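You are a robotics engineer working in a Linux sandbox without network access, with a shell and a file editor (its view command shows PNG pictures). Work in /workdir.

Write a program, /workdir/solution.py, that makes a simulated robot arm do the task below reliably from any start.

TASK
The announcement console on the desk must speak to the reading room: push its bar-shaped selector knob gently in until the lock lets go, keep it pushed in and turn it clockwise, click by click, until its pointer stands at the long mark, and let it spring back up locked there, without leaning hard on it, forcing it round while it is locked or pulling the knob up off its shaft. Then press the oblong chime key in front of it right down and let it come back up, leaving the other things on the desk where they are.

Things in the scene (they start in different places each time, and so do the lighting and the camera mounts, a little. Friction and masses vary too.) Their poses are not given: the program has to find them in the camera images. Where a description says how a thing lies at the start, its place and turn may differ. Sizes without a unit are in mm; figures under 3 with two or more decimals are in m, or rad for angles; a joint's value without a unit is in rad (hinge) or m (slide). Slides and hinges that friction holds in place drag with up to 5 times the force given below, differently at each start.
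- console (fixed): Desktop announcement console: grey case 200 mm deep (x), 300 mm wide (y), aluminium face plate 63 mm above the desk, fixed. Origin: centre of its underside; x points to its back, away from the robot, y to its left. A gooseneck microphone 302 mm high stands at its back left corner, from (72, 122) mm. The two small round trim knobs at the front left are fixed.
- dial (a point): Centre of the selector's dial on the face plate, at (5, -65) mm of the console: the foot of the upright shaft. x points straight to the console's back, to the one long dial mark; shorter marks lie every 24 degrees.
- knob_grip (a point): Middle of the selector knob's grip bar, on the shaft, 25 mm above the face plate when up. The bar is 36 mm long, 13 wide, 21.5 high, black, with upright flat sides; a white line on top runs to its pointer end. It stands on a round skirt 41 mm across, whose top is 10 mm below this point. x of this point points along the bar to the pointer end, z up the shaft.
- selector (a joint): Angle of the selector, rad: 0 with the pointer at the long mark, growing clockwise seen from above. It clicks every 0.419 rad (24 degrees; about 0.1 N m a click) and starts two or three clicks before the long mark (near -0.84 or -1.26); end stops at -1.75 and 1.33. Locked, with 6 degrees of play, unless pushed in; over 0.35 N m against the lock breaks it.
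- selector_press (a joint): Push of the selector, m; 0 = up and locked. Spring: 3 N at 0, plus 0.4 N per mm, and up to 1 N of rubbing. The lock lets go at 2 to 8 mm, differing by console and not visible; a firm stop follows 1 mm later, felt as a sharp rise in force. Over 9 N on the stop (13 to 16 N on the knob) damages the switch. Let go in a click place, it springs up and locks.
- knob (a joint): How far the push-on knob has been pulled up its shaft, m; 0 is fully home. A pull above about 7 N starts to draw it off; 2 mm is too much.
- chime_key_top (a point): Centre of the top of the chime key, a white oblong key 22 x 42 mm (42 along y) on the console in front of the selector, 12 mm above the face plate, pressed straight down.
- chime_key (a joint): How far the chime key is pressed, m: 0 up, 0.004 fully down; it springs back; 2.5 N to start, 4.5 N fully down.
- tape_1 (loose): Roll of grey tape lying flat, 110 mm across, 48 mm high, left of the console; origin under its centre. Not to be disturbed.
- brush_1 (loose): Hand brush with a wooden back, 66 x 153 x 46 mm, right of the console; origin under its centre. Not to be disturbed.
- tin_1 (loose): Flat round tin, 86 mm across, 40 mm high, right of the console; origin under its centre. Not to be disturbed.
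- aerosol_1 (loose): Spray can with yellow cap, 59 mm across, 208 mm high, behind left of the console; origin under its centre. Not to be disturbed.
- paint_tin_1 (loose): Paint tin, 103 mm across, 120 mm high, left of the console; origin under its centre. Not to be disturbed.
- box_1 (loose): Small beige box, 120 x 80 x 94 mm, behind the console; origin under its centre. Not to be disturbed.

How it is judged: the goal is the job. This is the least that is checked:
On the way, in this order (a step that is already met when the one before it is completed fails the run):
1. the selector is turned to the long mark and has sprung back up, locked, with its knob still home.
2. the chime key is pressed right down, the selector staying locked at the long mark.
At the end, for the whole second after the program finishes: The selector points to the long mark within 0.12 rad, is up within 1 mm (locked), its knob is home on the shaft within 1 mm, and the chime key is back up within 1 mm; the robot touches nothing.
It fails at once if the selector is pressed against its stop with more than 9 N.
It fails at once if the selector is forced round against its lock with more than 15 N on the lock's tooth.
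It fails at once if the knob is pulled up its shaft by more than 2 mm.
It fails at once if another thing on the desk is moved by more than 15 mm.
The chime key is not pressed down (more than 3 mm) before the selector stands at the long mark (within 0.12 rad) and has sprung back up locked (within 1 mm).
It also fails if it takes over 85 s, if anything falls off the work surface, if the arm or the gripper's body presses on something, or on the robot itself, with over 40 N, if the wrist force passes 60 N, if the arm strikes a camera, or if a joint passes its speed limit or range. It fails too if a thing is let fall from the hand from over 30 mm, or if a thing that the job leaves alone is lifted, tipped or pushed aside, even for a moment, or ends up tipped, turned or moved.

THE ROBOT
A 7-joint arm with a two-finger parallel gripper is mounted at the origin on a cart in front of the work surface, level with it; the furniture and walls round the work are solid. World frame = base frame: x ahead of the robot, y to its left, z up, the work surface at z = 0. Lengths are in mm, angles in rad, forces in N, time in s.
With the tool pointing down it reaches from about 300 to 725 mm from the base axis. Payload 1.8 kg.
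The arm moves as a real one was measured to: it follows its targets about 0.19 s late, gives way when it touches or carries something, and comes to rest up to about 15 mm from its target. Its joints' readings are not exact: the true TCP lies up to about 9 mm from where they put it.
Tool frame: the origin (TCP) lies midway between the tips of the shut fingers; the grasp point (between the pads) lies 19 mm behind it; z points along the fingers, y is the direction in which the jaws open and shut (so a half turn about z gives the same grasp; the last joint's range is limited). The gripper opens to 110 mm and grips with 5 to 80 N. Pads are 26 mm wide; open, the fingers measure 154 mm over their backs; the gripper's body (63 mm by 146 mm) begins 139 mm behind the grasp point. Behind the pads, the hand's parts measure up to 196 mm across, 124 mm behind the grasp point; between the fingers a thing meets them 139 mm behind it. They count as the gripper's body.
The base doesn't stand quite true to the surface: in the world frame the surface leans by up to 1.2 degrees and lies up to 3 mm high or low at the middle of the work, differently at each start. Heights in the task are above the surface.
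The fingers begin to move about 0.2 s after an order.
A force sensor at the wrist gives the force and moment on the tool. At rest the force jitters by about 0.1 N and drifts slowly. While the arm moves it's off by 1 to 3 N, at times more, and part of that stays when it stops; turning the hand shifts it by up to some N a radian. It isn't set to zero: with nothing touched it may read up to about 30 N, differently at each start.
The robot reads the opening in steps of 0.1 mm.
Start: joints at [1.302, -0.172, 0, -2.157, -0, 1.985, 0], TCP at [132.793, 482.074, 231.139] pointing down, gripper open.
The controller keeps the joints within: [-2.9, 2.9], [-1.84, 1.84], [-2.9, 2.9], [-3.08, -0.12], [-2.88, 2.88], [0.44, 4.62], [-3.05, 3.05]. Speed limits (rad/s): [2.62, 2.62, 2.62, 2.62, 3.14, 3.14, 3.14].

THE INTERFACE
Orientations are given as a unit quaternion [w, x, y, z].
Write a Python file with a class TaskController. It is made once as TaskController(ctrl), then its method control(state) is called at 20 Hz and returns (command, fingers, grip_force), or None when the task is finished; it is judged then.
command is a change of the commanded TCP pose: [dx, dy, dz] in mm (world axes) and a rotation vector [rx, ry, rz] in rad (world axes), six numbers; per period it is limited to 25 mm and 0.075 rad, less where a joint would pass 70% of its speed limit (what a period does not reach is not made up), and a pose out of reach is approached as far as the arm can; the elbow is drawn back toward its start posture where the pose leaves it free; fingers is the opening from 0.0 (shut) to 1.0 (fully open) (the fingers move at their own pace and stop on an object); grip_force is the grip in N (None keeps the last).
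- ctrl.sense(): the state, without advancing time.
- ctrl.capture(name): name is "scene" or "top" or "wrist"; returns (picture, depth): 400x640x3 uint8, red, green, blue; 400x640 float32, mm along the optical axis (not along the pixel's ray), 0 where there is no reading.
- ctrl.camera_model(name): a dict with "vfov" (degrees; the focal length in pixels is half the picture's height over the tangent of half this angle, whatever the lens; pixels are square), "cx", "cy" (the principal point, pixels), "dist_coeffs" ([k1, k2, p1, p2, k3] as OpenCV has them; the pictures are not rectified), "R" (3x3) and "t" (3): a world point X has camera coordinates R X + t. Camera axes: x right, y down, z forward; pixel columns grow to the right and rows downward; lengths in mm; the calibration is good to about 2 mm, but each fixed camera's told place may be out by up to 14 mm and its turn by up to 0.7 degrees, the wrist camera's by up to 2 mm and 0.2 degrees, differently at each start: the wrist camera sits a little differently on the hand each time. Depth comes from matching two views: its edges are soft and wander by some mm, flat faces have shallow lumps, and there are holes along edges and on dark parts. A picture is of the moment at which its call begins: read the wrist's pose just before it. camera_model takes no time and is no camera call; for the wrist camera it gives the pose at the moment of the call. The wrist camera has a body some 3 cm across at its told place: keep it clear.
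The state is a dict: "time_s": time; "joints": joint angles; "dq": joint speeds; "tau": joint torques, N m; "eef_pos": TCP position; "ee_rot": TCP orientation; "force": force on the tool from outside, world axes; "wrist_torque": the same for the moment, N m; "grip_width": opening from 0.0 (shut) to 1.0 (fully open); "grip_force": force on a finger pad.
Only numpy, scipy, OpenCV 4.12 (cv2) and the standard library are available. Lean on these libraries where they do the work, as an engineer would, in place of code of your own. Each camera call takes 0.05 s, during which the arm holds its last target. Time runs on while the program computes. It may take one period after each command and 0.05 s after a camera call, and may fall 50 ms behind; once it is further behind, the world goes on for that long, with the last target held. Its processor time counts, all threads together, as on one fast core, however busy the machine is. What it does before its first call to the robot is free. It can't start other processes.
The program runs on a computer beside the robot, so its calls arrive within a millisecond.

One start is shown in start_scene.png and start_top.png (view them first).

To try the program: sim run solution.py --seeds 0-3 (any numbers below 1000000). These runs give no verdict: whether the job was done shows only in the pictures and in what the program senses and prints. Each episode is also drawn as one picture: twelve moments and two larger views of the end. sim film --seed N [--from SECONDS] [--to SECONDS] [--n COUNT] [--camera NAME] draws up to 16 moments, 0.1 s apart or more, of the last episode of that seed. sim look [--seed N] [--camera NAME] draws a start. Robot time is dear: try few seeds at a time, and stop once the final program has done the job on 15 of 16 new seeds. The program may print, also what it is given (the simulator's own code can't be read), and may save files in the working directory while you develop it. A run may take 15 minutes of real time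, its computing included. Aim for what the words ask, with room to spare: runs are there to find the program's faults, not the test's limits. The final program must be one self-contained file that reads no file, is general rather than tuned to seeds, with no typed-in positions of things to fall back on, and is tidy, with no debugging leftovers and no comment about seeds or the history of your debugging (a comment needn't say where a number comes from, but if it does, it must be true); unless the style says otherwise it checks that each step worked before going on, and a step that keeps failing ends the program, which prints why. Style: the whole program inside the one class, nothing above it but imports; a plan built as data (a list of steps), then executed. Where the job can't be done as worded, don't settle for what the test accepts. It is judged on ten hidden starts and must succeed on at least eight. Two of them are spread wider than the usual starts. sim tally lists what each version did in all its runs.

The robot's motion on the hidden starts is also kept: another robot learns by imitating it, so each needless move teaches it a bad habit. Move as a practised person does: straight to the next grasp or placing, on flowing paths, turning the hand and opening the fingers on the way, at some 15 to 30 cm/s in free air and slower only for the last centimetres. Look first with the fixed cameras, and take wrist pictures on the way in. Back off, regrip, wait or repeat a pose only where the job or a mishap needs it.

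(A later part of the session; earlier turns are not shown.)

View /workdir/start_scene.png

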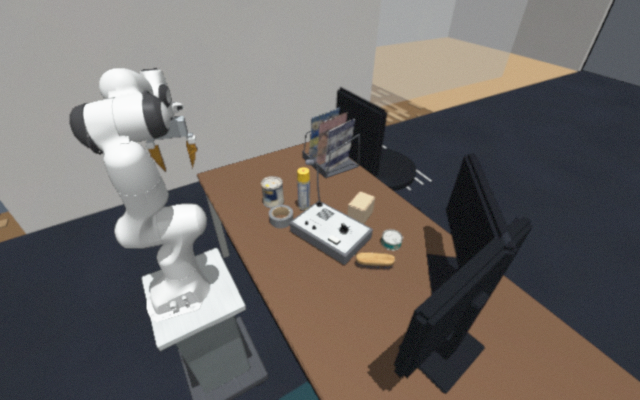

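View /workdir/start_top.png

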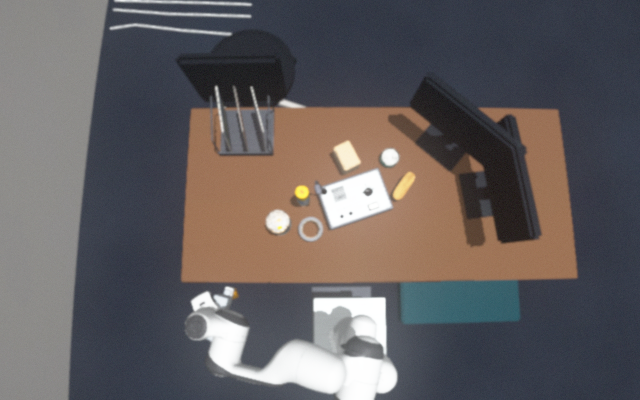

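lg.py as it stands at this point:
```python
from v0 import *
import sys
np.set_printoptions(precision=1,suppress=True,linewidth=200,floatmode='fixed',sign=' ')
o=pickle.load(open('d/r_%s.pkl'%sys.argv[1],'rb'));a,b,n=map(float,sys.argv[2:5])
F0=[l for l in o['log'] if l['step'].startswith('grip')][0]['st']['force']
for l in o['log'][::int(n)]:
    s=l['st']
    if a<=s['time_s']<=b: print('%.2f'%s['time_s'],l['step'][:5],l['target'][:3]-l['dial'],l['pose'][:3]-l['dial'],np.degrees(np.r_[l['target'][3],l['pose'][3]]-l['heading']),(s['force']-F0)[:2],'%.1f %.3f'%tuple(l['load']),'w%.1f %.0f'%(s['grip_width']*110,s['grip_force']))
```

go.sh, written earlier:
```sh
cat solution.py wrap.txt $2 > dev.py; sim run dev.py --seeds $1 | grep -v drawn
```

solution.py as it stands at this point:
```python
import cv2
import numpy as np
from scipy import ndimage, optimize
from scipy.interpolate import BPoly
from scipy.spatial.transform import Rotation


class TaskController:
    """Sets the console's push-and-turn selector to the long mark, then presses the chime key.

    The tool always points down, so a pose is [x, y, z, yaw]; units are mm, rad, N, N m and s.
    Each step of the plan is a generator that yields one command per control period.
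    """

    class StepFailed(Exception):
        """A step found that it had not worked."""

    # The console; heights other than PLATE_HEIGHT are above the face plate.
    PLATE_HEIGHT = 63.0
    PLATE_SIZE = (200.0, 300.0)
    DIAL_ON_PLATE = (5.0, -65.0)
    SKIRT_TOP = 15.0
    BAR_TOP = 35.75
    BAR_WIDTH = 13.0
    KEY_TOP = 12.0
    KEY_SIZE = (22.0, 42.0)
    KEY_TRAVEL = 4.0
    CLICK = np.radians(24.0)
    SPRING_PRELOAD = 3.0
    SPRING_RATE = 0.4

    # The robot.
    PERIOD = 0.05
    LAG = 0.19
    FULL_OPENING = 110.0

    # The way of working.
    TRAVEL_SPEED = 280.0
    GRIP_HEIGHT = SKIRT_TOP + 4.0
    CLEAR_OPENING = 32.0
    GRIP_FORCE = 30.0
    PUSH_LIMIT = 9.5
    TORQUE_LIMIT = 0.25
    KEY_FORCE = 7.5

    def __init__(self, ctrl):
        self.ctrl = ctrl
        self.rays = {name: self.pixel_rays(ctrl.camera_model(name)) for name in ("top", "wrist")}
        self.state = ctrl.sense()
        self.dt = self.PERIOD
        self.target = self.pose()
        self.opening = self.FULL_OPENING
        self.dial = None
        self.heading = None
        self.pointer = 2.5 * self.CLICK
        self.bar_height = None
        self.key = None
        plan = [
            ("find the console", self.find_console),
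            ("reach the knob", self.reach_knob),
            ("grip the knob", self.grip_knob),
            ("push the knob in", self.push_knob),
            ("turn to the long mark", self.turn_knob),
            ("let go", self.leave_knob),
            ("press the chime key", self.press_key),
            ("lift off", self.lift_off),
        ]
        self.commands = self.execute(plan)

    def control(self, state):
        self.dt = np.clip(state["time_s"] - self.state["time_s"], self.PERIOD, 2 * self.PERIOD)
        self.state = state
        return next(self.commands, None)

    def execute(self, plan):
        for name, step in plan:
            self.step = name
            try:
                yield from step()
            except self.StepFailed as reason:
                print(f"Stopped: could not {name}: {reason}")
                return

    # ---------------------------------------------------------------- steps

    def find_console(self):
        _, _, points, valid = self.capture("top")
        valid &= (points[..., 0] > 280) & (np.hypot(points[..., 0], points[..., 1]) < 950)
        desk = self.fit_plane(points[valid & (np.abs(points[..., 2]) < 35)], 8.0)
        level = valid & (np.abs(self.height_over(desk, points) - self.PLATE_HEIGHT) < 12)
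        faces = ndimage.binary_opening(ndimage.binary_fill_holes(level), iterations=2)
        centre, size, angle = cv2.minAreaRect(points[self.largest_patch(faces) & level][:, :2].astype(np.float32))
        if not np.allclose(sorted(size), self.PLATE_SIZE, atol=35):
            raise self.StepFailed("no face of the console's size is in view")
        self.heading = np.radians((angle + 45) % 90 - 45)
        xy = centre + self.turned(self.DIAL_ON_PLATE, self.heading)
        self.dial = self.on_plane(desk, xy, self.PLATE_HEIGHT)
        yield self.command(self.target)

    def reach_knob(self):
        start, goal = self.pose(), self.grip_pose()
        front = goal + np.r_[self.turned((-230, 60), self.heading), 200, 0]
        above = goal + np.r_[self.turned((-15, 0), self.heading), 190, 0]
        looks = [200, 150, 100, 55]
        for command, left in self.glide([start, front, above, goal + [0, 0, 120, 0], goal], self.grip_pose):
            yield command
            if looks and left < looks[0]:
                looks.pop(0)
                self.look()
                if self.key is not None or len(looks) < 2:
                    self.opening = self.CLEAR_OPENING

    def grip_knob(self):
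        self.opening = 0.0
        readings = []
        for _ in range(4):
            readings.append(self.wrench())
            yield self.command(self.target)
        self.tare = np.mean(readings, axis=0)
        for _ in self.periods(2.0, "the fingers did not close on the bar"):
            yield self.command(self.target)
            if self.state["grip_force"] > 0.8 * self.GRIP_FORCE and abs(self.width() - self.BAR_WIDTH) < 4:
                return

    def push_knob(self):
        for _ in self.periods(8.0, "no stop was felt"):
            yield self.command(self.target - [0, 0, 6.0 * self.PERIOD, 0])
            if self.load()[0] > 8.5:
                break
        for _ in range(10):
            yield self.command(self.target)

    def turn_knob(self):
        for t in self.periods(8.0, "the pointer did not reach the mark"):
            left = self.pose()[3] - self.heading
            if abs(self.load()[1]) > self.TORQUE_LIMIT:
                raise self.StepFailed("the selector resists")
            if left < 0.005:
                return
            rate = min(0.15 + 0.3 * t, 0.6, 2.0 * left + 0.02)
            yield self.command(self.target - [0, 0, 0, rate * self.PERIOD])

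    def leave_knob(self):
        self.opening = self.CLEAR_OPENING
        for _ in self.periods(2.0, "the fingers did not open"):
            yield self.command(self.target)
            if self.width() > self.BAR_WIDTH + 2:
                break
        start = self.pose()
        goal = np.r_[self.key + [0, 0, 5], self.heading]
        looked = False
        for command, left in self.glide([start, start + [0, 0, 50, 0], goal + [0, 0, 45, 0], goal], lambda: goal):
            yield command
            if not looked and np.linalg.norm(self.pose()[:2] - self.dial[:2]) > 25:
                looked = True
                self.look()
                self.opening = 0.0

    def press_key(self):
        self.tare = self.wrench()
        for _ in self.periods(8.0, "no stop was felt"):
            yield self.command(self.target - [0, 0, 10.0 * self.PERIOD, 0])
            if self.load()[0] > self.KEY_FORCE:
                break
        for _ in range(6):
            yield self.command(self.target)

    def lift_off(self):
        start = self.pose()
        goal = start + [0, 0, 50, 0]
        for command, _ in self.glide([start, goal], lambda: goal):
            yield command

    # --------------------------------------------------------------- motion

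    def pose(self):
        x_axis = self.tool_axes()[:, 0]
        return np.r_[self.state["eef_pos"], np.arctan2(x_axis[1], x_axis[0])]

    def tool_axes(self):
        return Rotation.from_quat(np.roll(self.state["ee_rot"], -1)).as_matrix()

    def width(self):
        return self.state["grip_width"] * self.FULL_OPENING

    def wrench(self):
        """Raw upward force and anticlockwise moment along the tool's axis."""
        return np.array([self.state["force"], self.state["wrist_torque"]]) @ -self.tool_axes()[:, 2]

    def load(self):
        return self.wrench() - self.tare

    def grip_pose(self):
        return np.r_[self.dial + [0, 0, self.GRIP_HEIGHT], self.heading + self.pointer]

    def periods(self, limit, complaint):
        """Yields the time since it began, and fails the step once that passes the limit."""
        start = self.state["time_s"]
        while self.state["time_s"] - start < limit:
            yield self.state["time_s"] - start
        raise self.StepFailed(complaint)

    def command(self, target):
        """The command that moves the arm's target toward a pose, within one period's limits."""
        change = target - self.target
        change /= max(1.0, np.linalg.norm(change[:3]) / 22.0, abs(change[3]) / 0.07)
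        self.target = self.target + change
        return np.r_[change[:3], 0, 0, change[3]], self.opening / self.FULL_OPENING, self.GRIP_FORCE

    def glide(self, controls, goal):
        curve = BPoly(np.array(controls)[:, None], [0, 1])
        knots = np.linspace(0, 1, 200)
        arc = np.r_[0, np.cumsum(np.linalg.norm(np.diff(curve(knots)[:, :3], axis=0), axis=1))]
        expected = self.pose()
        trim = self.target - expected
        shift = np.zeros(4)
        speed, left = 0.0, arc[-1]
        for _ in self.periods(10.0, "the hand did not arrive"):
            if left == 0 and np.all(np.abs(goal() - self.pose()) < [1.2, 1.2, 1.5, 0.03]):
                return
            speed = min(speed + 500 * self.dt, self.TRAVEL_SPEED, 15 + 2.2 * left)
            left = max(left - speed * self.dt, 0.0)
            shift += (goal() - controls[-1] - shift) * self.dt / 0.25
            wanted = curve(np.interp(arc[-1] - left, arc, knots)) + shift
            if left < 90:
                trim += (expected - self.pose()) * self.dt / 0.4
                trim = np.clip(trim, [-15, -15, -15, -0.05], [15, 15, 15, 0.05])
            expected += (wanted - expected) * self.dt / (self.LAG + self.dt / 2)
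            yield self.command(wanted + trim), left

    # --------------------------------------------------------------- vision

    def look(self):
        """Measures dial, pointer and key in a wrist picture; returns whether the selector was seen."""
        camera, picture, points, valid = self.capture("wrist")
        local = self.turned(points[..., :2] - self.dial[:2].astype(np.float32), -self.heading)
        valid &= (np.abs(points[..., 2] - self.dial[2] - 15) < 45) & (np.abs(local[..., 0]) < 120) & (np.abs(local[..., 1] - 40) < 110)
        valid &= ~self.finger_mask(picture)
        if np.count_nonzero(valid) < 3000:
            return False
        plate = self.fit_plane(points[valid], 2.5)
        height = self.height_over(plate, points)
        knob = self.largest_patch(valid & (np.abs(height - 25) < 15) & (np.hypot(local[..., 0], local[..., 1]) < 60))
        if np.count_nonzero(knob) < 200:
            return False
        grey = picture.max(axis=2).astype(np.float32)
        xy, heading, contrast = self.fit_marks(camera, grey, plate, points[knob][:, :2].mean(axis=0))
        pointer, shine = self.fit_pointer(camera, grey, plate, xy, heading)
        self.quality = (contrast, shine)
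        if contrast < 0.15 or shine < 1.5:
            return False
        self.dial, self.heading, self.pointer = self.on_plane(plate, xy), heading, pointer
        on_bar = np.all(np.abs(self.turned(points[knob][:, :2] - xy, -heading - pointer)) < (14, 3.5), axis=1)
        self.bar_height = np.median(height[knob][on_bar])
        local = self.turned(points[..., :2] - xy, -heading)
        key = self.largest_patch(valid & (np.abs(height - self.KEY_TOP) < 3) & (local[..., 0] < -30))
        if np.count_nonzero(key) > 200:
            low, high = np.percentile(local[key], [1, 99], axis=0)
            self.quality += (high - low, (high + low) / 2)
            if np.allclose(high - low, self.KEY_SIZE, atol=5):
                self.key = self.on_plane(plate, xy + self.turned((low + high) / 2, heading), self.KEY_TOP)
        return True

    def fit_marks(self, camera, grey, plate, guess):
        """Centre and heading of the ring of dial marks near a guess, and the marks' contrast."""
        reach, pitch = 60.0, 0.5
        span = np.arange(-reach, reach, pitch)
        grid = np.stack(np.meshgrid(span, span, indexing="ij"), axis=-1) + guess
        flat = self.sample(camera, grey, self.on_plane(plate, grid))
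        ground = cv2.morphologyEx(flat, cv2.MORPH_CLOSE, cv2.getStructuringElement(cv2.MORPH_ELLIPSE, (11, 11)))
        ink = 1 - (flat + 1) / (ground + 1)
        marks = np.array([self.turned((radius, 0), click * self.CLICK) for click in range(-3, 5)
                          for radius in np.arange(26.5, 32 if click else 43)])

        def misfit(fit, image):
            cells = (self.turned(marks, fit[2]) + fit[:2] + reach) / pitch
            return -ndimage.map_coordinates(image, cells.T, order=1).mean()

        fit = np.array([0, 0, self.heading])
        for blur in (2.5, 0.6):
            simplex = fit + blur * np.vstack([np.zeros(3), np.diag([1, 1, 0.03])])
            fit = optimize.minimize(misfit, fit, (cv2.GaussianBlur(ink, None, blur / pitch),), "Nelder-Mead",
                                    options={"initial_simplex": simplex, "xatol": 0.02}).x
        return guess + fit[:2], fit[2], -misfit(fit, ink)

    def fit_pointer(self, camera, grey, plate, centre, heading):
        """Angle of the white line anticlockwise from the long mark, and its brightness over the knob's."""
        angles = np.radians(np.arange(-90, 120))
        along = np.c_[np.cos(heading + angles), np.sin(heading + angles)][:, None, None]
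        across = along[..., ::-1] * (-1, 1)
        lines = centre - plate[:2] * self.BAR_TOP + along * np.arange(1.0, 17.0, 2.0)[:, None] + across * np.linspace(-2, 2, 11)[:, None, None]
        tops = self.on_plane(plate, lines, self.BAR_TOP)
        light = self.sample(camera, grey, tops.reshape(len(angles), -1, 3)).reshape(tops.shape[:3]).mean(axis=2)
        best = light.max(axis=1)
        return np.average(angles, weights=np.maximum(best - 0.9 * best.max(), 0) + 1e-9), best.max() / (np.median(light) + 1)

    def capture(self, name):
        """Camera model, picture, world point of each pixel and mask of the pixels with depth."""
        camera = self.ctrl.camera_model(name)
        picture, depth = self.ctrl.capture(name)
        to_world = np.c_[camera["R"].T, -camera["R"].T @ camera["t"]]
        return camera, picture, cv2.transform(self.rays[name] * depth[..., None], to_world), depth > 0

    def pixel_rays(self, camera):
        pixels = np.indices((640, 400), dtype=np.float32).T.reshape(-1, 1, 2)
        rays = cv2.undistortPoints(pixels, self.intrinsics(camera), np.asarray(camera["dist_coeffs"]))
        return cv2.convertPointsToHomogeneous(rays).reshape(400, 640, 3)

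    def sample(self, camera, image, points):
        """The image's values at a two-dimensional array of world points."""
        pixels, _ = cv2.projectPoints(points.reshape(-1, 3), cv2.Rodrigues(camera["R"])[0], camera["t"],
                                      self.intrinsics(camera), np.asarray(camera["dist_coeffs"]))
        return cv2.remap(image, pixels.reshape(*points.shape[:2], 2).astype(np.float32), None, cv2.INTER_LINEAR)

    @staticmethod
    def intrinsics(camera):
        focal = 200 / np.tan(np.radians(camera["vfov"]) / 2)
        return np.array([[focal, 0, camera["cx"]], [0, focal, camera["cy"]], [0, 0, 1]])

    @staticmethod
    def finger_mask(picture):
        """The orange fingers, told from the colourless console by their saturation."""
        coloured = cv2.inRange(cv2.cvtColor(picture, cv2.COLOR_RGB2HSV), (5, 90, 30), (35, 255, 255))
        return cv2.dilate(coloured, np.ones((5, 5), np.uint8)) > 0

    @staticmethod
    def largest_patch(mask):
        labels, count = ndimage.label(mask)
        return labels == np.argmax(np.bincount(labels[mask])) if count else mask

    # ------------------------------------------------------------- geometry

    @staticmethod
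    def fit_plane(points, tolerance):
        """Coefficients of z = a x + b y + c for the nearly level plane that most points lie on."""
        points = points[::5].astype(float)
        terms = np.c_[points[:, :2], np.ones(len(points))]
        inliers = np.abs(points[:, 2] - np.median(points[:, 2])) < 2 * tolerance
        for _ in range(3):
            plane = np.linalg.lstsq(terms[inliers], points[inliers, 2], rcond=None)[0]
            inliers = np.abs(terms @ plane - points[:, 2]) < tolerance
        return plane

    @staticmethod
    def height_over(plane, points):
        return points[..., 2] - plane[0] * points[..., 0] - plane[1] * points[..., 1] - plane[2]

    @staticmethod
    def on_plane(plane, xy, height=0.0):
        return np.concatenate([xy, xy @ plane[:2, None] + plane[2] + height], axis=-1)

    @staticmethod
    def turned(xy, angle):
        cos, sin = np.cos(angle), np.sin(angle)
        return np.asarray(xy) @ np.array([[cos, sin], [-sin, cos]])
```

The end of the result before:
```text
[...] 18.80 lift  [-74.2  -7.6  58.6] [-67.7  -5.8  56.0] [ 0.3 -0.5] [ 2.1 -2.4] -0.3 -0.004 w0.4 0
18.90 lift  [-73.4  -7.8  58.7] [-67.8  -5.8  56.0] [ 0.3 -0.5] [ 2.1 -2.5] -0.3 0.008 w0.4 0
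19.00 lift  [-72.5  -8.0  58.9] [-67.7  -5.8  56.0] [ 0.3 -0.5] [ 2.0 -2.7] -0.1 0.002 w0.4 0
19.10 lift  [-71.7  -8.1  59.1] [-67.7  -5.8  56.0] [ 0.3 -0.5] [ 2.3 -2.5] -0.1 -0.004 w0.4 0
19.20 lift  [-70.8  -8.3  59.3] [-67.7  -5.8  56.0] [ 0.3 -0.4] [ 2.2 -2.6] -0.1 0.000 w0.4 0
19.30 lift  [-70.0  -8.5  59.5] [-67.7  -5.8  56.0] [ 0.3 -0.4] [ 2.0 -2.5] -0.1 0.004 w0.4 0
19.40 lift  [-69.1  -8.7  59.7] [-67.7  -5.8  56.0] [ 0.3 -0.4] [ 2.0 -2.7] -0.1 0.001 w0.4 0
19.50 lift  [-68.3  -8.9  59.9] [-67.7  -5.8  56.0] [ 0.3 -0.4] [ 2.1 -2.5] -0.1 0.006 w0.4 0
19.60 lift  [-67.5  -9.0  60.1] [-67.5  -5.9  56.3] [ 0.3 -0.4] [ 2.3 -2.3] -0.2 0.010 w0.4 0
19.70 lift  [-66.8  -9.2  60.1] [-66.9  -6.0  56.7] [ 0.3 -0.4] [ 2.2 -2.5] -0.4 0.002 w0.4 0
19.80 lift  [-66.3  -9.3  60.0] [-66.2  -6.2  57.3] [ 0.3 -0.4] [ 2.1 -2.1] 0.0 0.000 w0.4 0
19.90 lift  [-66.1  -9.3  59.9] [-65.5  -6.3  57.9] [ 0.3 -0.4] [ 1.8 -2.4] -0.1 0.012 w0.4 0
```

```bash
cd /workdir; cat > ed.py <<'E'
s=open('solution.py').read()
def between(a,b,new):
    global s
    i=s.index(a);j=s.index(b,i);s=s[:i]+new+s[j:]
between('    # The robot.','    def control','''    # The robot; LAG includes the control period.
    PERIOD = 0.05
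    LAG = 0.24
    FULL_OPENING = 110.0

    # The way of working.
    TRAVEL_SPEED = 280.0
    GRIP_HEIGHT = SKIRT_TOP + 4.0
    CLEAR_OPENING = 32.0
    GRIP_FORCE = 30.0
    PUSH_LIMIT = 10.5
    TORQUE_LIMIT = 0.25
    KEY_FORCE = 7.5
    ATTEMPTS = 3

    def __init__(self, ctrl):
        self.ctrl = ctrl
        self.rays = {name: self.pixel_rays(ctrl.camera_model(name)) for name in ("top", "wrist")}
        self.state = ctrl.sense()
        self.dt = self.PERIOD
        self.readings = deque(maxlen=4)
        self.tare = np.zeros(2)

        self.target = self.pose()
        self.lean = np.zeros(3)
        self.opening = self.FULL_OPENING

        self.dial = None                 # centre of the dial on the face plate
        self.heading = None              # yaw of the long mark
        self.plate_lean = np.zeros(3)    # rotation vector from level to the face plate
        self.pointer = 2.5 * self.CLICK  # anticlockwise from the long mark; mid-range until seen
        self.sunk = 0.0                  # how far the knob was last seen below its locked height
        self.key_offset = None           # key's centre in the dial's frame
        self.locked_z = None             # TCP height at which the gripped knob is fully up

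        # Each step: its name, its action, and the step to resume from if it fails.
        plan = [
            ("find the console", self.find_console, "find the console"),
            ("reach the knob", self.reach_knob, "reach the knob"),
            ("grip the knob", self.grip_knob, "reach the knob"),
            ("push the knob in", self.push_knob, "reach the knob"),
            ("turn to the long mark", self.turn_knob, "reach the knob"),
            ("let the knob spring up", self.let_knob_up, "reach the knob"),
            ("leave the selector set", self.leave_knob, "reach the knob"),
            ("press the chime key", self.press_key, "press the chime key"),
            ("let the key up", self.let_key_up, "let the key up"),
        ]
        self.commands = self.execute(plan)

''')
between('    def control','    def find_console','''    def control(self, state):
        self.dt = np.clip(state["time_s"] - self.state["time_s"], self.PERIOD, 2 * self.PERIOD)
        self.state = state
        self.readings.append(np.array([state["force"], state["wrist_torque"]]) @ -self.tool_axes()[:, 2])
        return next(self.commands, None)

    def execute(self, plan):
        names = [name for name, _, _ in plan]
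        failures = Counter()
        index = 0
        while index < len(plan):
            name, action, resume_from = plan[index]
            try:
                yield from action()
                index += 1
            except self.StepFailed as reason:
                failures[name] += 1
                print(f"Could not {name}: {reason}.")
                yield from self.back_off()
                if failures[name] == self.ATTEMPTS:
                    print(f"Giving up after {self.ATTEMPTS} attempts to {name}.")
                    return
                index = names.index(resume_from)
        print("Done: the selector is locked at the long mark and the chime key was pressed.")

    # ---------------------------------------------------------------- steps

''')
s=s.replace('''    def find_console(self):
''','''    def find_console(self):
        """Rough place of the dial, from the face plate's outline in the top camera's depth."""
''').replace('''        self.heading = np.radians((angle + 45) % 90 - 45)
''','''        short_side = angle if size[0] < size[1] else angle + 90
        self.heading = np.radians((short_side + 90) % 180 - 90)
''')
between('    def reach_knob','    def pose(self)','''    def reach_knob(self):
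        """One sweep, in front of the microphone and down round the bar, steered by wrist pictures."""
        start, goal = self.pose(), self.grip_pose()
        controls = [start, goal + [0, 0, 160, 0], goal + [0, 0, 120, 0], goal]
        if np.linalg.norm(start[:2] - goal[:2]) > 200:
            controls.insert(1, goal + np.r_[self.turned((-190, 70), self.heading), 180, 0])
        look_at = [225, 185, 140, 80, 35]
        seen = False
        for command in self.glide(controls, self.grip_pose, (2.0, 2.0, 2.0, 0.03)):
            yield command
            distance = np.linalg.norm((self.grip_pose() - self.pose())[:3])
            if look_at and distance < look_at[0]:
                look_at = [mark for mark in look_at if mark < distance]
                seen |= self.look()
                if seen and self.key_offset is not None:
                    self.opening = self.CLEAR_OPENING
                elif distance < 80:
                    raise self.StepFailed("the wrist camera did not find the selector and the key")
            if distance > 25:
                self.zero_load()
            elif self.load()[0] > 6:
                raise self.StepFailed("the fingers met something on the way down")

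    def grip_knob(self):
        self.opening = 0.0
        for _ in self.periods(2.0, "the fingers did not close on the bar"):
            yield self.command(self.target)
            if self.width() > self.BAR_WIDTH + 8:
                self.zero_load()
            if self.state["grip_force"] > 0.8 * self.GRIP_FORCE and abs(self.width() - self.BAR_WIDTH) < 4:
                self.locked_z = self.pose()[2] + self.sunk
                return

    def push_knob(self):
        """Pushes until the knob stands still under more force than its spring accounts for."""
        depths = deque(maxlen=3)
        for _ in self.periods(5.0, "no stop was felt"):
            yield self.nudge(rise=-12.0)
            depth, force = self.depth(), self.load()[0]
            depths.append(depth)
            on_stop = force - self.SPRING_PRELOAD - self.SPRING_RATE * depth
            if depth > 2 and (on_stop > 1.8 and np.ptp(depths) < 0.15 or force > self.PUSH_LIMIT):
                return
            if force > self.PUSH_LIMIT or depth > 12:
                raise self.StepFailed(f"the hand went {depth:.1f} mm down under {force:.1f} N")

    def turn_knob(self):
        """Turns with the knob held on its stop, slowly at first in case the lock still holds."""
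        stop_depth = self.depth()
        for elapsed in self.periods(8.0, "the pointer did not reach the mark"):
            left = self.heading - self.pose()[3]
            force, torque = self.load()
            if abs(left) < 0.015:
                return
            if abs(torque) > self.TORQUE_LIMIT:
                raise self.StepFailed(f"the selector resists with {abs(torque):.2f} N m")
            rise = 0.0
            if force > self.PUSH_LIMIT:
                rise = 4.0
            elif self.depth() < stop_depth - 0.3:
                rise = -4.0
            rate = min(0.2 + 0.6 * elapsed, 0.8, 1.8 * abs(left) + 0.02)
            yield self.nudge(rise, np.copysign(rate, left))

    def let_knob_up(self):
        """Eases off so that the spring lifts the knob, stopping before the hand begins to pull."""
        for _ in self.periods(4.0, "the load did not ease"):
            force = self.load()[0]
            if self.depth() < 0.8 and force < 2.0:
                return
            if force < -2.0:
                raise self.StepFailed(f"the knob stays {self.depth():.1f} mm down")
            yield self.nudge(rise=22.0, turn=3.0 * (self.heading - self.pose()[3]))

    def leave_knob(self):
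        """Lets go and arcs over to the key, checking the selector in a wrist picture on the way."""
        self.opening = self.CLEAR_OPENING
        for _ in self.periods(2.0, "the fingers did not open"):
            yield self.command(self.target)
            if self.width() > self.BAR_WIDTH:
                break
        checked = False
        for command in self.glide_to_key():
            yield command
            if not checked and np.linalg.norm(self.pose()[:2] - self.dial[:2]) > 25 and self.look():
                if abs(self.pointer) > 0.09 or abs(self.sunk) > 1.0:
                    raise self.StepFailed(f"it is {self.pointer:.2f} rad off the mark and {self.sunk:.1f} mm down")
                checked = True
                self.opening = 0.0
        if not checked:
            raise self.StepFailed("the wrist camera did not find the selector")

    def press_key(self):
        if self.pose()[2] > self.key_pose()[2] + 20:
            self.opening = 0.0
            yield from self.glide_to_key()
        self.zero_load()
        for _ in self.periods(4.0, "no stop was felt"):
            yield self.nudge(rise=-25.0)
            if min(self.load()[0], self.load(age=1)[0]) > self.KEY_FORCE:
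                break
        travel = self.dial[2] + self.KEY_TOP - self.pose()[2]
        if abs(travel - self.KEY_TRAVEL) > 3:
            raise self.StepFailed(f"the fingers stopped {travel:.1f} mm below the key's top")

    def let_key_up(self):
        yield from self.rise_to(self.key_pose()[2] + 15)

    def back_off(self):
        """After a failure: unloads the hand, lets go and rises to where the wrist camera has a view."""
        if self.dial is None:
            return
        rest = self.pose()
        for period in range(16):
            if period == 6:
                self.opening = max(self.opening, self.CLEAR_OPENING)
            yield self.command(rest)
        yield from self.rise_to(self.dial[2] + 50)
        self.opening = self.FULL_OPENING
        yield from self.rise_to(self.dial[2] + 150)

    # --------------------------------------------------------------- motion

''')
between('    def wrench','    def periods','''    def depth(self):
        """How far the gripped knob is pushed in."""
        return self.locked_z - self.pose()[2]

    def zero_load(self):
        self.tare = np.mean(self.readings, axis=0)

    def load(self, age=0):
        """Upward force and anticlockwise moment along the tool's axis, `age` periods ago."""
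        return self.readings[-1 - age] - self.tare

    def grip_pose(self):
        return np.r_[self.dial + [0, 0, self.GRIP_HEIGHT - self.sunk], self.heading + self.pointer]

    def key_pose(self):
        """The pose with the fingertips on the middle of the key's top."""
        offset = np.r_[self.turned(self.key_offset, self.heading), self.KEY_TOP]
        return np.r_[self.dial + Rotation.from_rotvec(self.plate_lean).apply(offset), self.heading]

''')
s=s.replace("travel = self.dial[2] + self.KEY_TOP - self.pose()[2]","travel = self.key_pose()[2] - self.pose()[2]")
between('    def command','    def fit_marks','''    def command(self, target):
        """The command that moves the arm's target toward a pose, squaring the tool to the face plate."""
        change = target - self.target
        change /= max(1.0, np.linalg.norm(change[:3]) / 20.0, abs(change[3]) / 0.07)
        before = self.target_turn()
        self.target = self.target + change
        self.lean += np.clip(self.plate_lean - self.lean, -0.003, 0.003)
        turn = (self.target_turn() * before.inv()).as_rotvec()
        return np.r_[change[:3], turn], self.opening / self.FULL_OPENING, self.GRIP_FORCE

    def target_turn(self):
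        return Rotation.from_rotvec(self.lean) * Rotation.from_euler("z", self.target[3])

    def nudge(self, rise, turn=0.0):
        """The command that moves the target on at an upward speed and an anticlockwise rate."""
        return self.command(self.target + np.array([0, 0, rise, turn]) * self.PERIOD)

    def rise_to(self, z):
        """Straight up, until the hand has passed a height."""
        for period in range(60):
            if self.pose()[2] > z:
                return
            yield self.nudge(rise=np.clip(5.0 * (z + 20 - self.target[2]), 0, min(60 + 40 * period, 200)))

    def glide_to_key(self):
        def over_key():
            return self.key_pose() + [0, 0, 2, 0]

        start, goal = self.pose(), over_key()
        clear = np.r_[start[:2], self.dial[2] + 60, start[3]]
        return self.glide([start, clear, goal + [0, 0, 45, 0], goal + [0, 0, 25, 0], goal], over_key, (3, 6, 9, 0.1))

    def glide(self, controls, goal, tolerance):
        """Follows a Bezier curve whose end tracks goal(), slowing down and correcting the arm near the end."""
        curve = BPoly(np.array(controls)[:, None], [0, 1])
        knots = np.linspace(0, 1, 200)
        arc = np.r_[0, np.cumsum(np.linalg.norm(np.diff(curve(knots)[:, :3], axis=0), axis=1))]
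        expected = self.pose()
        correction = self.target - expected
        shift, trim = np.zeros(4), np.zeros(4)
        speed, left = 40.0, arc[-1]
        for _ in self.periods(8.0, "the hand did not arrive"):
            if left == 0 and np.all(np.abs(goal() - self.pose()) < tolerance):
                return
            speed = min(speed + 500 * self.dt, self.TRAVEL_SPEED, 25 + 2.0 * left)
            left = max(left - speed * self.dt, 0.0)
            shift += (goal() - controls[-1] - shift) * self.dt / 0.25
            wanted = curve(np.interp(arc[-1] - left, arc, knots)) + shift
            error = (expected - self.pose()) * np.interp(left, [80, 160], [1, 0])
            trim = np.clip(trim + error * self.dt / 0.6, [-12, -12, -12, -0.03], [12, 12, 12, 0.03])
            correction += 0.7 * (1.2 * error + trim - correction)
            yield self.command(wanted + correction)
            expected += (wanted - expected) * self.dt / (self.LAG + self.dt / 2)

    # --------------------------------------------------------------- vision

    def look(self):
        """Measures dial, knob and key in a wrist picture; returns whether the selector was seen."""
        camera, picture, points, valid = self.capture("wrist")
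        local = self.turned(points[..., :2] - self.dial[:2], -self.heading)
        valid &= (np.abs(local[..., 0]) < 120) & (np.abs(local[..., 1] - 20) < 90)
        valid &= (np.abs(points[..., 2] - self.dial[2] - 15) < 45) & ~self.finger_mask(picture)
        if np.count_nonzero(valid) < 3000:
            return False
        plate = self.fit_plane(points[valid], 2.5)
        height = self.height_over(plate, points)
        raised = valid & (height > self.KEY_TOP + 1) & (height < self.BAR_TOP + 4)
        knob = self.largest_patch(raised & (np.hypot(local[..., 0], local[..., 1]) < 65))
        if np.count_nonzero(knob) < 200:
            return False

        grey = picture.max(axis=2).astype(np.float32)
        centre, heading, contrast = self.fit_marks(camera, grey, plate, points[knob][:, :2].mean(axis=0))
        pointer, shine = self.fit_pointer(camera, grey, plate, centre, heading)
        on_bar = np.all(np.abs(self.turned(points[knob][:, :2] - centre, -heading - pointer)) < (14, 3.5), axis=1)
        if contrast < 0.15 or shine < 1.5 or abs(heading - self.heading) > 0.15 or np.count_nonzero(on_bar) < 20:
            return False
        self.dial, self.heading, self.pointer = self.on_plane(plate, centre), heading, pointer
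        self.plate_lean = np.array([plate[1], -plate[0], 0])
        self.sunk = self.BAR_TOP - np.median(height[knob][on_bar])

        if self.key_offset is None:
            local = self.turned(points[..., :2] - centre, -heading)
            key = self.largest_patch(valid & (np.abs(height - self.KEY_TOP) < 3) & (local[..., 0] < -30))
            if np.count_nonzero(key) > 200:
                low, high = np.percentile(local[key], [1, 99], axis=0)
                if np.allclose(high - low, self.KEY_SIZE, atol=5):
                    self.key_offset = (low + high) / 2
        return True

''')
s="from collections import Counter, deque\n\n"+s
open('solution.py','w').write(s)
E
python3 ed.py; sed -i "s/np.round(s.bar_height or 0,2),s.key,/'sunk %.2f'%s.sunk,s.key_offset,/; s/key=s.key)/key=None if s.key_offset is None else s.key_pose(),lz=s.locked_z)/" wrap.txt; sh go.sh 1-2; python3 lg.py 147513 0 40 2
```

```text
seed 1: ran (14.4 s, 0.05 s of it while the program computed)
  peaks (forces smoothed over 0.04 s; joint_speed as a share of its limit): {'wrist_N': 13.29, 'joint_speed': 0.39}
  printed:
    tag 147513
    look 2.30 True [508.12 -85.52  72.34] [-7.62 72.5 ] sunk 0.11 None rel [-130.43  129.49  164.62]
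    look 2.55 True [507.05 -85.46  70.7 ] [-7.81 72.06] sunk 0.23 [-67.24   0.68] rel [-86.7   80.59 155.51]
    look 2.75 True [505.81 -85.36  69.17] [-7.25 71.46] sunk 0.24 [-67.24   0.68] rel [-43.79  39.08 142.38]
    look 3.00 True [504.35 -83.39  68.06] [-7.37 72.73] sunk 0.29 [-67.24   0.68] rel [-2.95  8.72 93.29]
    look 3.15 True [504.3  -82.05  68.12] [-6.82 71.83] sunk 0.25 [-67.24   0.68] rel [-1.71  1.05 50.62]
    look 10.85 True [505.18 -80.69  68.3 ] [-7.17 -0.21] sunk 0.32 [-67.24   0.68] rel [-30.42   3.83  53.96]
    Done: the selector is locked at the long mark and the chime key was pressed.
seed 2: ran (14.2 s)
  peaks (forces smoothed over 0.04 s; joint_speed as a share of its limit): {'wrist_N': 16.29, 'joint_speed': 0.35}
  printed:
    tag 150244
    look 2.30 False [519.7  -61.85  66.91] [-8.64 60.  ] sunk 0.00 None rel [-115.96  103.49  175.89]
    look 2.50 False [519.7  -61.85  66.91] [-8.64 60.  ] sunk 0.00 None rel [-82.05  62.79 167.36]
    look 2.75 True [516.6  -75.65  63.87] [-9.11 47.65] sunk 0.04 [-68.22   1.05] rel [-34.46  42.99 147.  ]
    look 3.00 True [514.76 -73.44  63.  ] [-9.09 48.02] sunk 0.37 [-68.22   1.05] rel [ 0.6  16.99 85.71]
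    look 3.20 True [514.12 -71.89  62.73] [-8.9  48.17] sunk 0.26 [-68.22   1.05] rel [-6.42 -3.63 51.32]
    look 10.25 True [512.95 -70.7   63.09] [-8.96  0.3 ] sunk 0.36 [-68.22   1.05] rel [-25.82  10.94  40.92]
    Done: the selector is locked at the long mark and the chime key was pressed.
2 run
0.05 find  [-355.5  540.1  171.1] [-355.5  540.1  171.1] [ 82.1  82.1] [-0.2  0.3] -4.6 -0.114 w109.9 0
0.20 reach [-350.0  526.4  171.9] [-355.5  540.1  171.1] [ 81.4  82.1] [-0.2  0.2] -0.1 0.000 w109.9 0
0.30 reach [-344.3  512.3  172.8] [-354.8  539.9  171.0] [ 80.7  82.0] [-0.9  0.8] 0.3 -0.002 w109.9 0
0.40 reach [-336.5  493.7  173.9] [-351.4  536.9  170.6] [ 79.8  81.5] [-0.5  1.3] 0.2 0.002 w109.9 0
0.50 reach [-326.6  470.5  175.2] [-345.3  528.7  170.1] [ 78.7  80.6] [-0.6  1.9] -0.0 -0.001 w109.9 0
0.60 reach [-315.3  444.9  176.5] [-337.0  515.2  170.3] [ 77.5  79.5] [-0.6  1.7] -0.4 -0.006 w109.9 0
0.70 reach [-303.6  419.5  177.8] [-326.0  495.5  171.6] [ 76.3  78.3] [-0.3  1.2] -0.6 -0.003 w109.9 0
0.80 reach [-291.5  394.2  178.9] [-313.2  470.8  173.9] [ 75.1  77.0] [-0.5  0.3] 0.8 -0.002 w109.9 0
0.90 reach [-279.1  369.2  180.0] [-300.0  444.0  176.6] [ 73.9  75.7] [-0.2  0.7] 0.5 -0.001 w109.9 0
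1.00 reach [-266.3  344.3  180.9] [-287.2  416.8  179.1] [ 72.8  74.5] [-0.2 -0.2] 0.7 0.004 w109.9 0
1.10 reach [-253.2  319.6  181.6] [-274.7  389.9  180.9] [ 71.7  73.3] [-1.2  0.1] -0.5 -0.003 w109.9 0
1.20 reach [-239.6  295.1  182.2] [-262.3  363.7  182.1] [ 70.6  72.2] [-0.5  0.2] -0.2 0.001 w109.9 0
1.30 reach [-225.6  270.9  182.6] [-249.4  338.0  182.8] [ 69.5  71.1] [-0.8  0.1] 1.0 0.003 w109.9 0
1.40 reach [-211.1  246.9  182.7] [-236.1  312.7  183.4] [ 68.5  70.0] [-0.0  0.4] -0.5 -0.001 w109.9 0
1.50 reach [-196.2  223.2  182.6] [-222.2  287.7  183.8] [ 67.5  69.0] [-0.6 -0.0] -0.1 -0.006 w109.9 0
1.60 reach [-180.8  199.8  182.2] [-207.9  263.1  184.0] [ 66.6  67.9] [-1.2  1.1] -0.5 -0.002 w109.9 0
1.70 reach [-164.9  176.7  181.4] [-193.2  238.9  184.0] [ 65.6  67.0] [-1.3 -0.4] 0.1 -0.010 w109.9 0
1.80 reach [-148.6  154.1  180.2] [-178.7  214.7  183.4] [ 64.7  66.0] [-1.0  0.7] 1.0 -0.002 w109.9 0
1.90 reach [-131.7  131.8  178.3] [-166.6  189.7  181.0] [ 63.9  65.1] [ 0.1  0.4] -0.4 0.002 w109.9 0
2.00 reach [-114.2  110.1  175.8] [-155.8  165.3  179.3] [ 63.1  64.3] [-0.7  0.1] -0.8 -0.005 w109.9 0
2.10 reach [-96.2  88.9 172.2] [-143.6  142.4  178.7] [ 62.4  63.5] [-1.0  0.0] 0.4 0.005 w109.9 0
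2.20 reach [-77.7  68.5 167.2] [-128.2  121.5  178.0] [ 61.7  62.7] [-0.3  0.4] -0.4 -0.006 w109.9 0
2.30 reach [-74.4  71.6 151.0] [-130.4  129.5  164.6] [ 63.7  62.1] [-0.1  0.2] 0.6 0.002 w109.9 0
2.45 reach [-46.9  44.3 141.5] [-104.4   99.3  158.4] [ 67.5  61.3] [-0.7 -1.3] -0.3 -0.010 w109.9 0
2.55 reach [-18.9  21.1 125.0] [-86.7  80.6 155.5] [ 70.8  63.3] [-1.7  1.3] -0.7 0.012 w109.9 0
2.70 reach [-0.7  7.0 92.5] [-54.4  48.5 145.7] [ 71.9  67.2] [-0.3 -1.6] 0.6 0.002 w109.9 0
2.85 reach [  3.8   2.8  55.1] [-23.5  24.5 127.3] [ 71.1  69.4] [ 1.2 -1.0] -0.2 0.000 w100.9 0
2.95 reach [-5.4  5.9 36.5] [ -9.7  13.5 105.5] [ 70.6  70.3] [-0.5 -1.4] 0.2 0.005 w64.7 0
3.10 reach [-8.9  5.3 45.8] [  0.5   4.0  63.6] [ 72.0  70.5] [ 0.6 -0.5] -2.2 -0.006 w33.6 0
3.25 reach [  2.3   4.8  56.9] [-8.2 -0.1 35.8] [ 72.3  70.3] [-0.4  0.8] -3.6 -0.001 w32.1 0
3.35 reach [  7.7   2.6  48.9] [-7.9  1.1 35.7] [ 72.3  70.9] [-1.5 -0.0] -1.6 0.004 w32.0 0
3.45 reach [  1.3   1.1  28.9] [  0.3   1.5  43.0] [ 71.9  71.5] [-0.4  0.7] 0.8 0.003 w32.0 0
3.55 reach [-6.9  0.3  9.6] [  6.4   1.7  47.7] [ 71.8  71.7] [ 1.2  0.6] 1.1 -0.000 w32.0 0
3.65 reach [-6.3  0.7  3.3] [  4.0   0.7  42.1] [ 72.0  71.6] [ 0.2  0.2] 0.1 -0.003 w32.0 0
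3.75 reach [-1.0  2.6 12.8] [-1.1 -1.0 27.2] [ 72.2  71.5] [ 0.6  0.1] -1.3 0.002 w32.0 0
3.85 reach [  6.7   4.1  27.9] [-6.8 -2.0 12.9] [ 72.2  71.6] [ 0.3  0.2] -1.9 0.008 w32.0 1
3.95 reach [  6.9   3.8  32.7] [-4.5 -1.1 11.2] [ 72.0  71.8] [-2.9 -0.6] -1.2 0.000 w32.0 1
4.05 reach [-0.6  2.2 26.6] [  2.9   0.3  17.6] [ 71.8  72.1] [-0.4  0.9] -1.3 -0.005 w32.0 0
4.15 reach [-10.2   1.2  17.4] [  9.8   0.9  24.3] [ 71.6  72.2] [ 0.8  0.4] 0.1 0.004 w32.0 0
4.25 reach [-13.4   1.5  13.8] [  9.6   0.3  24.8] [ 71.6  72.1] [ 0.6  0.0] -0.3 0.007 w32.0 0
4.35 grip  [-11.3   2.3  14.9] [ 2.0 -1.2 19.6] [ 71.7  71.8] [ 0.0  0.0] -0.6 0.002 w32.0 0
4.45 grip  [-11.3   2.3  14.9] [-6.0 -1.8 13.8] [ 71.7  71.6] [-0.2 -0.2] 0.4 -0.002 w32.0 1
4.55 grip  [-11.3   2.3  14.9] [-5.7 -1.4 13.5] [ 71.7  71.6] [-0.1 -0.7] 0.3 -0.002 w32.0 1
4.65 push  [-11.3   2.3  14.3] [-0.3 -3.0 15.4] [ 71.7  71.6] [ 0.1 -0.6] -4.4 0.051 w10.9 30
4.75 push  [-11.3   2.3  13.1] [-0.9 -2.9 14.9] [ 71.7  71.6] [ 1.7 -2.3] -0.3 0.030 w10.9 30
4.85 push  [-11.3   2.3  11.9] [-0.9 -2.9 14.9] [ 71.7  71.6] [ 1.7 -1.8] 0.3 0.029 w10.9 30
4.95 push  [-11.3   2.3  10.7] [-1.0 -3.0 14.9] [ 71.7  71.6] [ 1.7 -1.9] 0.8 0.031 w10.9 30
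5.05 push  [-11.3   2.3   9.5] [-1.0 -3.0 14.8] [ 71.7  71.6] [ 1.9 -1.7] 0.7 0.025 w10.9 30
5.15 push  [-11.3   2.3   8.3] [-1.0 -3.0 14.7] [ 71.7  71.5] [ 1.9 -1.7] 0.9 0.022 w10.9 30
5.25 push  [-11.3   2.3   7.1] [-1.0 -3.0 14.6] [ 71.7  71.5] [ 1.5 -1.7] 0.9 0.037 w10.9 30
5.35 push  [-11.3   2.3   5.9] [-1.0 -3.0 14.5] [ 71.7  71.5] [ 1.7 -1.7] 0.8 0.029 w10.9 30
5.45 push  [-11.3   2.3   4.7] [-1.0 -3.0 14.2] [ 71.7  71.5] [ 1.6 -1.9] 1.0 0.031 w10.9 30
5.55 push  [-11.3   2.3   3.5] [-1.0 -3.0 13.8] [ 71.7  71.5] [ 1.8 -1.8] 1.3 0.034 w10.9 30
5.65 push  [-11.3   2.3   2.3] [-1.0 -3.0 13.3] [ 71.7  71.5] [ 1.6 -1.9] 1.2 0.030 w10.9 30
5.75 push  [-11.3   2.3   1.1] [-1.0 -3.0 12.8] [ 71.7  71.5] [ 1.7 -1.7] 1.6 0.028 w10.9 30
5.85 push  [-11.3   2.3  -0.1] [-1.0 -2.9 12.3] [ 71.7  71.5] [ 1.7 -2.0] 1.7 0.033 w10.9 30
5.95 push  [-11.3   2.3  -1.3] [-1.0 -2.9 11.8] [ 71.7  71.5] [ 1.5 -1.9] 1.8 0.038 w10.9 30
6.05 push  [-11.3   2.3  -2.5] [-1.0 -2.9 11.3] [ 71.7  71.5] [ 1.8 -2.0] 2.2 0.041 w10.9 30
6.15 push  [-11.3   2.3  -3.7] [-1.0 -2.9 10.9] [ 71.7  71.5] [ 0.6 -1.9] 4.8 0.038 w10.9 30
6.25 push  [-11.3   2.3  -4.9] [-1.0 -2.9 10.8] [ 71.7  71.4] [ 0.5 -1.8] 5.8 0.048 w10.9 30
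6.35 push  [-11.3   2.3  -6.1] [-1.0 -2.9 10.8] [ 71.7  71.4] [ 0.2 -2.0] 6.4 0.051 w10.9 30
6.45 turn  [-11.3   2.3  -6.1] [-1.0 -2.9 10.8] [ 70.5  71.4] [-0.2 -1.9] 7.4 0.046 w10.9 30
6.55 turn  [-11.3   2.3  -6.1] [-1.0 -2.9 10.7] [ 68.9  71.4] [-0.1 -1.3] 8.0 0.054 w10.9 30
6.65 turn  [-11.3   2.3  -6.1] [-1.0 -2.9 10.7] [ 67.0  71.1] [-0.3 -1.2] 8.5 0.087 w10.9 30
6.75 turn  [-11.3   2.3  -6.1] [-1.0 -2.9 10.7] [ 64.7  70.1] [-1.0 -1.2] 9.5 0.099 w10.9 31
6.85 turn  [-11.3   2.3  -6.1] [-1.0 -2.9 10.7] [ 62.1  68.5] [-2.3 -0.8] 9.9 0.109 w10.9 31
6.95 turn  [-11.3   2.3  -5.9] [-1.1 -2.8 10.6] [ 59.2  66.4] [-3.1 -0.7] 10.8 0.095 w10.9 31
7.05 turn  [-11.3   2.3  -5.5] [-1.3 -2.7 10.5] [ 55.9  64.0] [-3.1 -1.1] 10.8 0.095 w10.9 31
7.15 turn  [-11.3   2.3  -5.1] [-1.4 -2.5 10.6] [ 52.3  61.2] [-3.7 -0.5] 11.2 0.087 w10.9 31
7.25 turn  [-11.3   2.3  -4.7] [-1.6 -2.4 10.6] [ 48.3  58.0] [-4.0 -1.0] 10.6 0.063 w10.9 31
7.35 turn  [-11.3   2.3  -4.5] [-1.9 -2.2 10.6] [ 44.0  54.5] [-4.5 -1.2] 10.8 0.051 w10.9 31
7.45 turn  [-11.3   2.3  -4.1] [-2.1 -2.0 10.6] [ 39.4  50.7] [-4.1 -0.6] 10.9 0.039 w10.9 31
7.55 turn  [-11.3   2.3  -3.7] [-2.3 -1.7 10.6] [ 34.8  46.5] [-4.7 -1.1] 10.5 0.103 w10.9 31
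7.65 turn  [-11.3   2.3  -3.5] [-2.5 -1.5 10.6] [ 30.2  42.2] [-4.9 -1.1] 10.5 0.079 w10.9 31
7.75 turn  [-11.3   2.3  -3.1] [-2.7 -1.2 10.6] [ 25.6  37.7] [-5.1 -1.2] 10.8 0.065 w10.9 31
7.85 turn  [-11.3   2.3  -2.9] [-2.8 -0.8 10.6] [ 21.0  33.1] [-5.6  0.2] 10.1 0.043 w10.9 31
7.95 turn  [-11.3   2.3  -2.9] [-3.0 -0.5 10.6] [ 16.4  28.5] [-4.9 -0.1] 10.4 0.016 w10.9 31
8.05 turn  [-11.3   2.3  -2.9] [-3.1 -0.1 10.6] [ 11.9  23.9] [-6.1  0.6] 9.8 0.029 w10.9 31
8.15 turn  [-11.3   2.3  -2.9] [-3.2  0.2 10.6] [  8.1  19.4] [-5.5  0.1] 10.3 0.077 w10.9 31
8.25 turn  [-11.3   2.3  -2.9] [-3.2  0.6 10.6] [  5.1  15.0] [-6.4  0.5] 9.9 0.053 w10.9 31
8.35 turn  [-11.3   2.3  -2.9] [-3.3  0.9 10.6] [  2.9  11.0] [-6.4  0.6] 10.0 0.042 w10.9 31
8.45 turn  [-11.3   2.3  -2.9] [-3.3  1.2 10.6] [ 1.2  7.7] [-5.8  0.9] 9.8 0.026 w10.9 31
8.55 turn  [-11.3   2.3  -2.9] [-3.3  1.4 10.6] [ 0.1  5.1] [-6.3  1.2] 10.2 0.028 w10.9 31
8.65 turn  [-11.3   2.3  -2.9] [-3.2  1.5 10.6] [-0.7  3.1] [-6.4  1.1] 10.1 0.017 w10.9 31
8.75 turn  [-11.3   2.3  -2.9] [-3.2  1.7 10.6] [-1.2  1.7] [-6.0  1.1] 10.1 0.023 w10.9 31
8.85 let t [-11.3   2.3  -1.8] [-3.2  1.7 10.6] [-1.4  0.7] [-6.2  1.1] 10.0 0.017 w10.9 31
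8.95 let t [-11.3   2.3   0.4] [-3.2  1.8 10.6] [-1.5  0.0] [-6.3  1.2] 9.7 0.016 w10.9 31
9.05 let t [-11.3   2.3   2.6] [-3.2  1.8 10.6] [-1.4 -0.4] [-6.0  1.1] 8.4 0.063 w10.9 31
9.15 let t [-11.3   2.3   4.8] [-3.2  1.8 10.7] [-1.3 -0.5] [-5.7  1.1] 7.4 0.059 w10.9 31
9.25 let t [-11.3   2.3   7.0] [-3.2  1.8 10.7] [-1.1 -0.5] [-5.5  1.0] 6.1 0.056 w10.9 31
9.35 let t [-11.3   2.3   9.2] [-3.1  1.8 10.8] [-1.0 -0.5] [-5.3  0.7] 4.8 0.047 w10.9 31
9.45 let t [-11.3   2.3  11.4] [-3.2  1.9 10.8] [-0.8 -0.5] [-4.9  0.5] 3.7 0.043 w10.9 31
9.55 let t [-11.3   2.3  13.6] [-3.2  1.9 10.8] [-0.7 -0.5] [-4.1  0.5] 2.1 0.029 w10.9 31
9.65 let t [-11.3   2.3  15.8] [-3.2  1.9 10.9] [-0.5 -0.5] [-3.8  0.2] 1.3 0.021 w10.9 31
9.75 let t [-11.3   2.3  18.0] [-3.2  1.9 11.4] [-0.3 -0.5] [-3.6  0.1] 1.3 0.019 w10.9 31
9.85 let t [-11.3   2.3  20.2] [-3.2  1.9 12.6] [-0.2 -0.5] [-3.6 -0.0] 0.7 0.019 w10.9 31
9.95 let t [-11.3   2.3  22.4] [-3.2  1.9 14.1] [-0.0 -0.5] [-3.3 -0.2] -0.3 0.022 w10.9 31
10.05 leave [-11.3   2.3  22.4] [-3.2  1.9 15.1] [-0.0 -0.6] [-1.3 -0.2] -4.6 0.003 w10.9 30
10.15 leave [-11.3   2.3  22.4] [-3.2  1.9 15.1] [-0.0 -0.6] [-1.2 -0.5] -5.3 -0.004 w10.9 30
10.25 leave [-5.7  2.1 20.6] [-3.2  2.0 15.2] [-0.4 -0.5] [-2.6  0.1] -1.8 -0.014 w20.0 0
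10.35 leave [-6.0  1.7 29.8] [-3.0  2.8 15.7] [-0.6 -0.5] [-2.8  0.3] -1.4 -0.015 w30.5 0
10.45 leave [-17.2   1.8  46.8] [-1.9  3.3 16.7] [-0.6 -0.4] [-2.6  0.8] -1.7 -0.022 w31.8 0
10.55 leave [-38.5   3.7  60.4] [-1.9  3.3 20.5] [-0.5 -0.4] [-1.8  0.3] -3.0 -0.017 w32.0 0
10.65 leave [-58.9   6.1  61.4] [-6.4  3.3 29.6] [-0.2 -0.5] [-1.5  0.4] -3.1 -0.023 w32.0 0
10.75 leave [-72.9   8.1  48.5] [-15.9   3.9  43.5] [ 0.2 -0.7] [-1.3  0.6] -1.5 -0.022 w32.0 0
10.85 leave [-78.6   7.9  29.7] [-30.4   3.8  54.0] [ 0.8 -0.4] [-2.4  1.0] 1.2 -0.012 w32.0 0
11.00 leave [-63.5   6.4  17.1] [-59.3   7.8  49.5] [ 0.8 -0.2] [-4.0 -0.2] -0.4 -0.014 w32.0 0
11.10 leave [-54.0   4.5  18.5] [-69.6  10.0  38.2] [ 0.6 -0.1] [-4.5  0.6] -1.4 -0.018 w32.0 0
11.20 leave [-54.7   3.7  22.9] [-69.6  10.8  27.3] [ 0.4  0.0] [-3.2  0.8] -1.8 -0.026 w8.9 0
11.30 leave [-60.9   4.5  23.9] [-65.4  10.2  21.1] [ 0.3  0.1] [-2.6  0.9] -2.5 -0.020 w1.0 0
11.40 leave [-67.4   6.3  20.2] [-61.8   8.8  19.9] [ 0.3  0.0] [-1.6  0.4] -2.0 -0.016 w0.4 0
11.50 leave [-71.2   8.0  16.3] [-60.8   7.9  20.3] [ 0.4 -0.1] [-2.6  0.4] -1.4 -0.019 w0.4 0
11.60 leave [-71.7   8.6  14.2] [-62.1   7.9  19.4] [ 0.5 -0.1] [-2.5  0.5] -1.1 -0.006 w0.4 0
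11.70 press [-71.7   8.6  11.7] [-65.3   9.0  16.7] [ 0.5 -0.0] [-2.8  0.3] -0.7 -0.009 w0.4 0
11.80 press [-71.7   8.6   9.2] [-67.9  10.3  13.9] [ 0.5  0.1] [-2.6  0.6] -0.5 -0.005 w0.4 0
11.90 press [-71.7   8.6   6.7] [-68.4  10.8  12.1] [ 0.5  0.2] [-3.1  0.3] 2.3 0.002 w0.4 1
12.00 press [-71.7   8.6   4.2] [-68.4  10.7  11.6] [ 0.5  0.2] [-2.7  0.4] 2.4 -0.000 w0.4 1
12.10 press [-71.7   8.6   1.7] [-68.5  10.7  11.0] [ 0.5  0.2] [-2.9  0.7] 2.5 0.005 w0.4 2
12.20 press [-71.7   8.6  -0.8] [-68.5  10.8  10.1] [ 0.5  0.2] [-3.0  0.9] 3.1 -0.006 w0.4 2
12.30 press [-71.7   8.6  -3.3] [-68.5  10.8   9.1] [ 0.5  0.2] [-3.0  1.0] 4.0 0.003 w0.4 2
12.40 press [-71.7   8.6  -5.8] [-68.5  10.8   8.1] [ 0.5  0.2] [-3.5  0.6] 6.1 0.002 w0.4 3
12.50 let t [-71.7   8.6  -4.0] [-68.4  10.8   8.0] [ 0.5  0.2] [-4.5  1.1] 8.4 0.010 w0.4 4
12.60 let t [-71.7   8.6   8.0] [-68.4  10.8   7.9] [ 0.5  0.2] [-5.0  1.1] 9.5 0.007 w0.4 5
12.70 let t [-71.7   8.6  24.6] [-68.3  10.8   8.1] [ 0.5  0.2] [-5.2  1.1] 7.2 0.006 w0.4 4
12.80 let t [-71.7   8.6  34.7] [-67.8  10.7   9.5] [ 0.5  0.2] [-4.8  0.9] 2.8 0.004 w0.4 2
12.90 let t [-71.7   8.6  40.3] [-67.7  10.7  14.6] [ 0.5  0.2] [-2.0  0.8] -0.9 0.003 w0.4 0
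13.00 let t [-71.7   8.6  43.5] [-65.9  10.4  22.7] [ 0.5  0.2] [-2.5 -0.1] -0.0 -0.007 w0.4 0
13.10 let t [-71.7   8.6  44.5] [-64.5  10.2  30.9] [ 0.5  0.2] [-2.7  0.8] 0.0 0.006 w0.4 0
```

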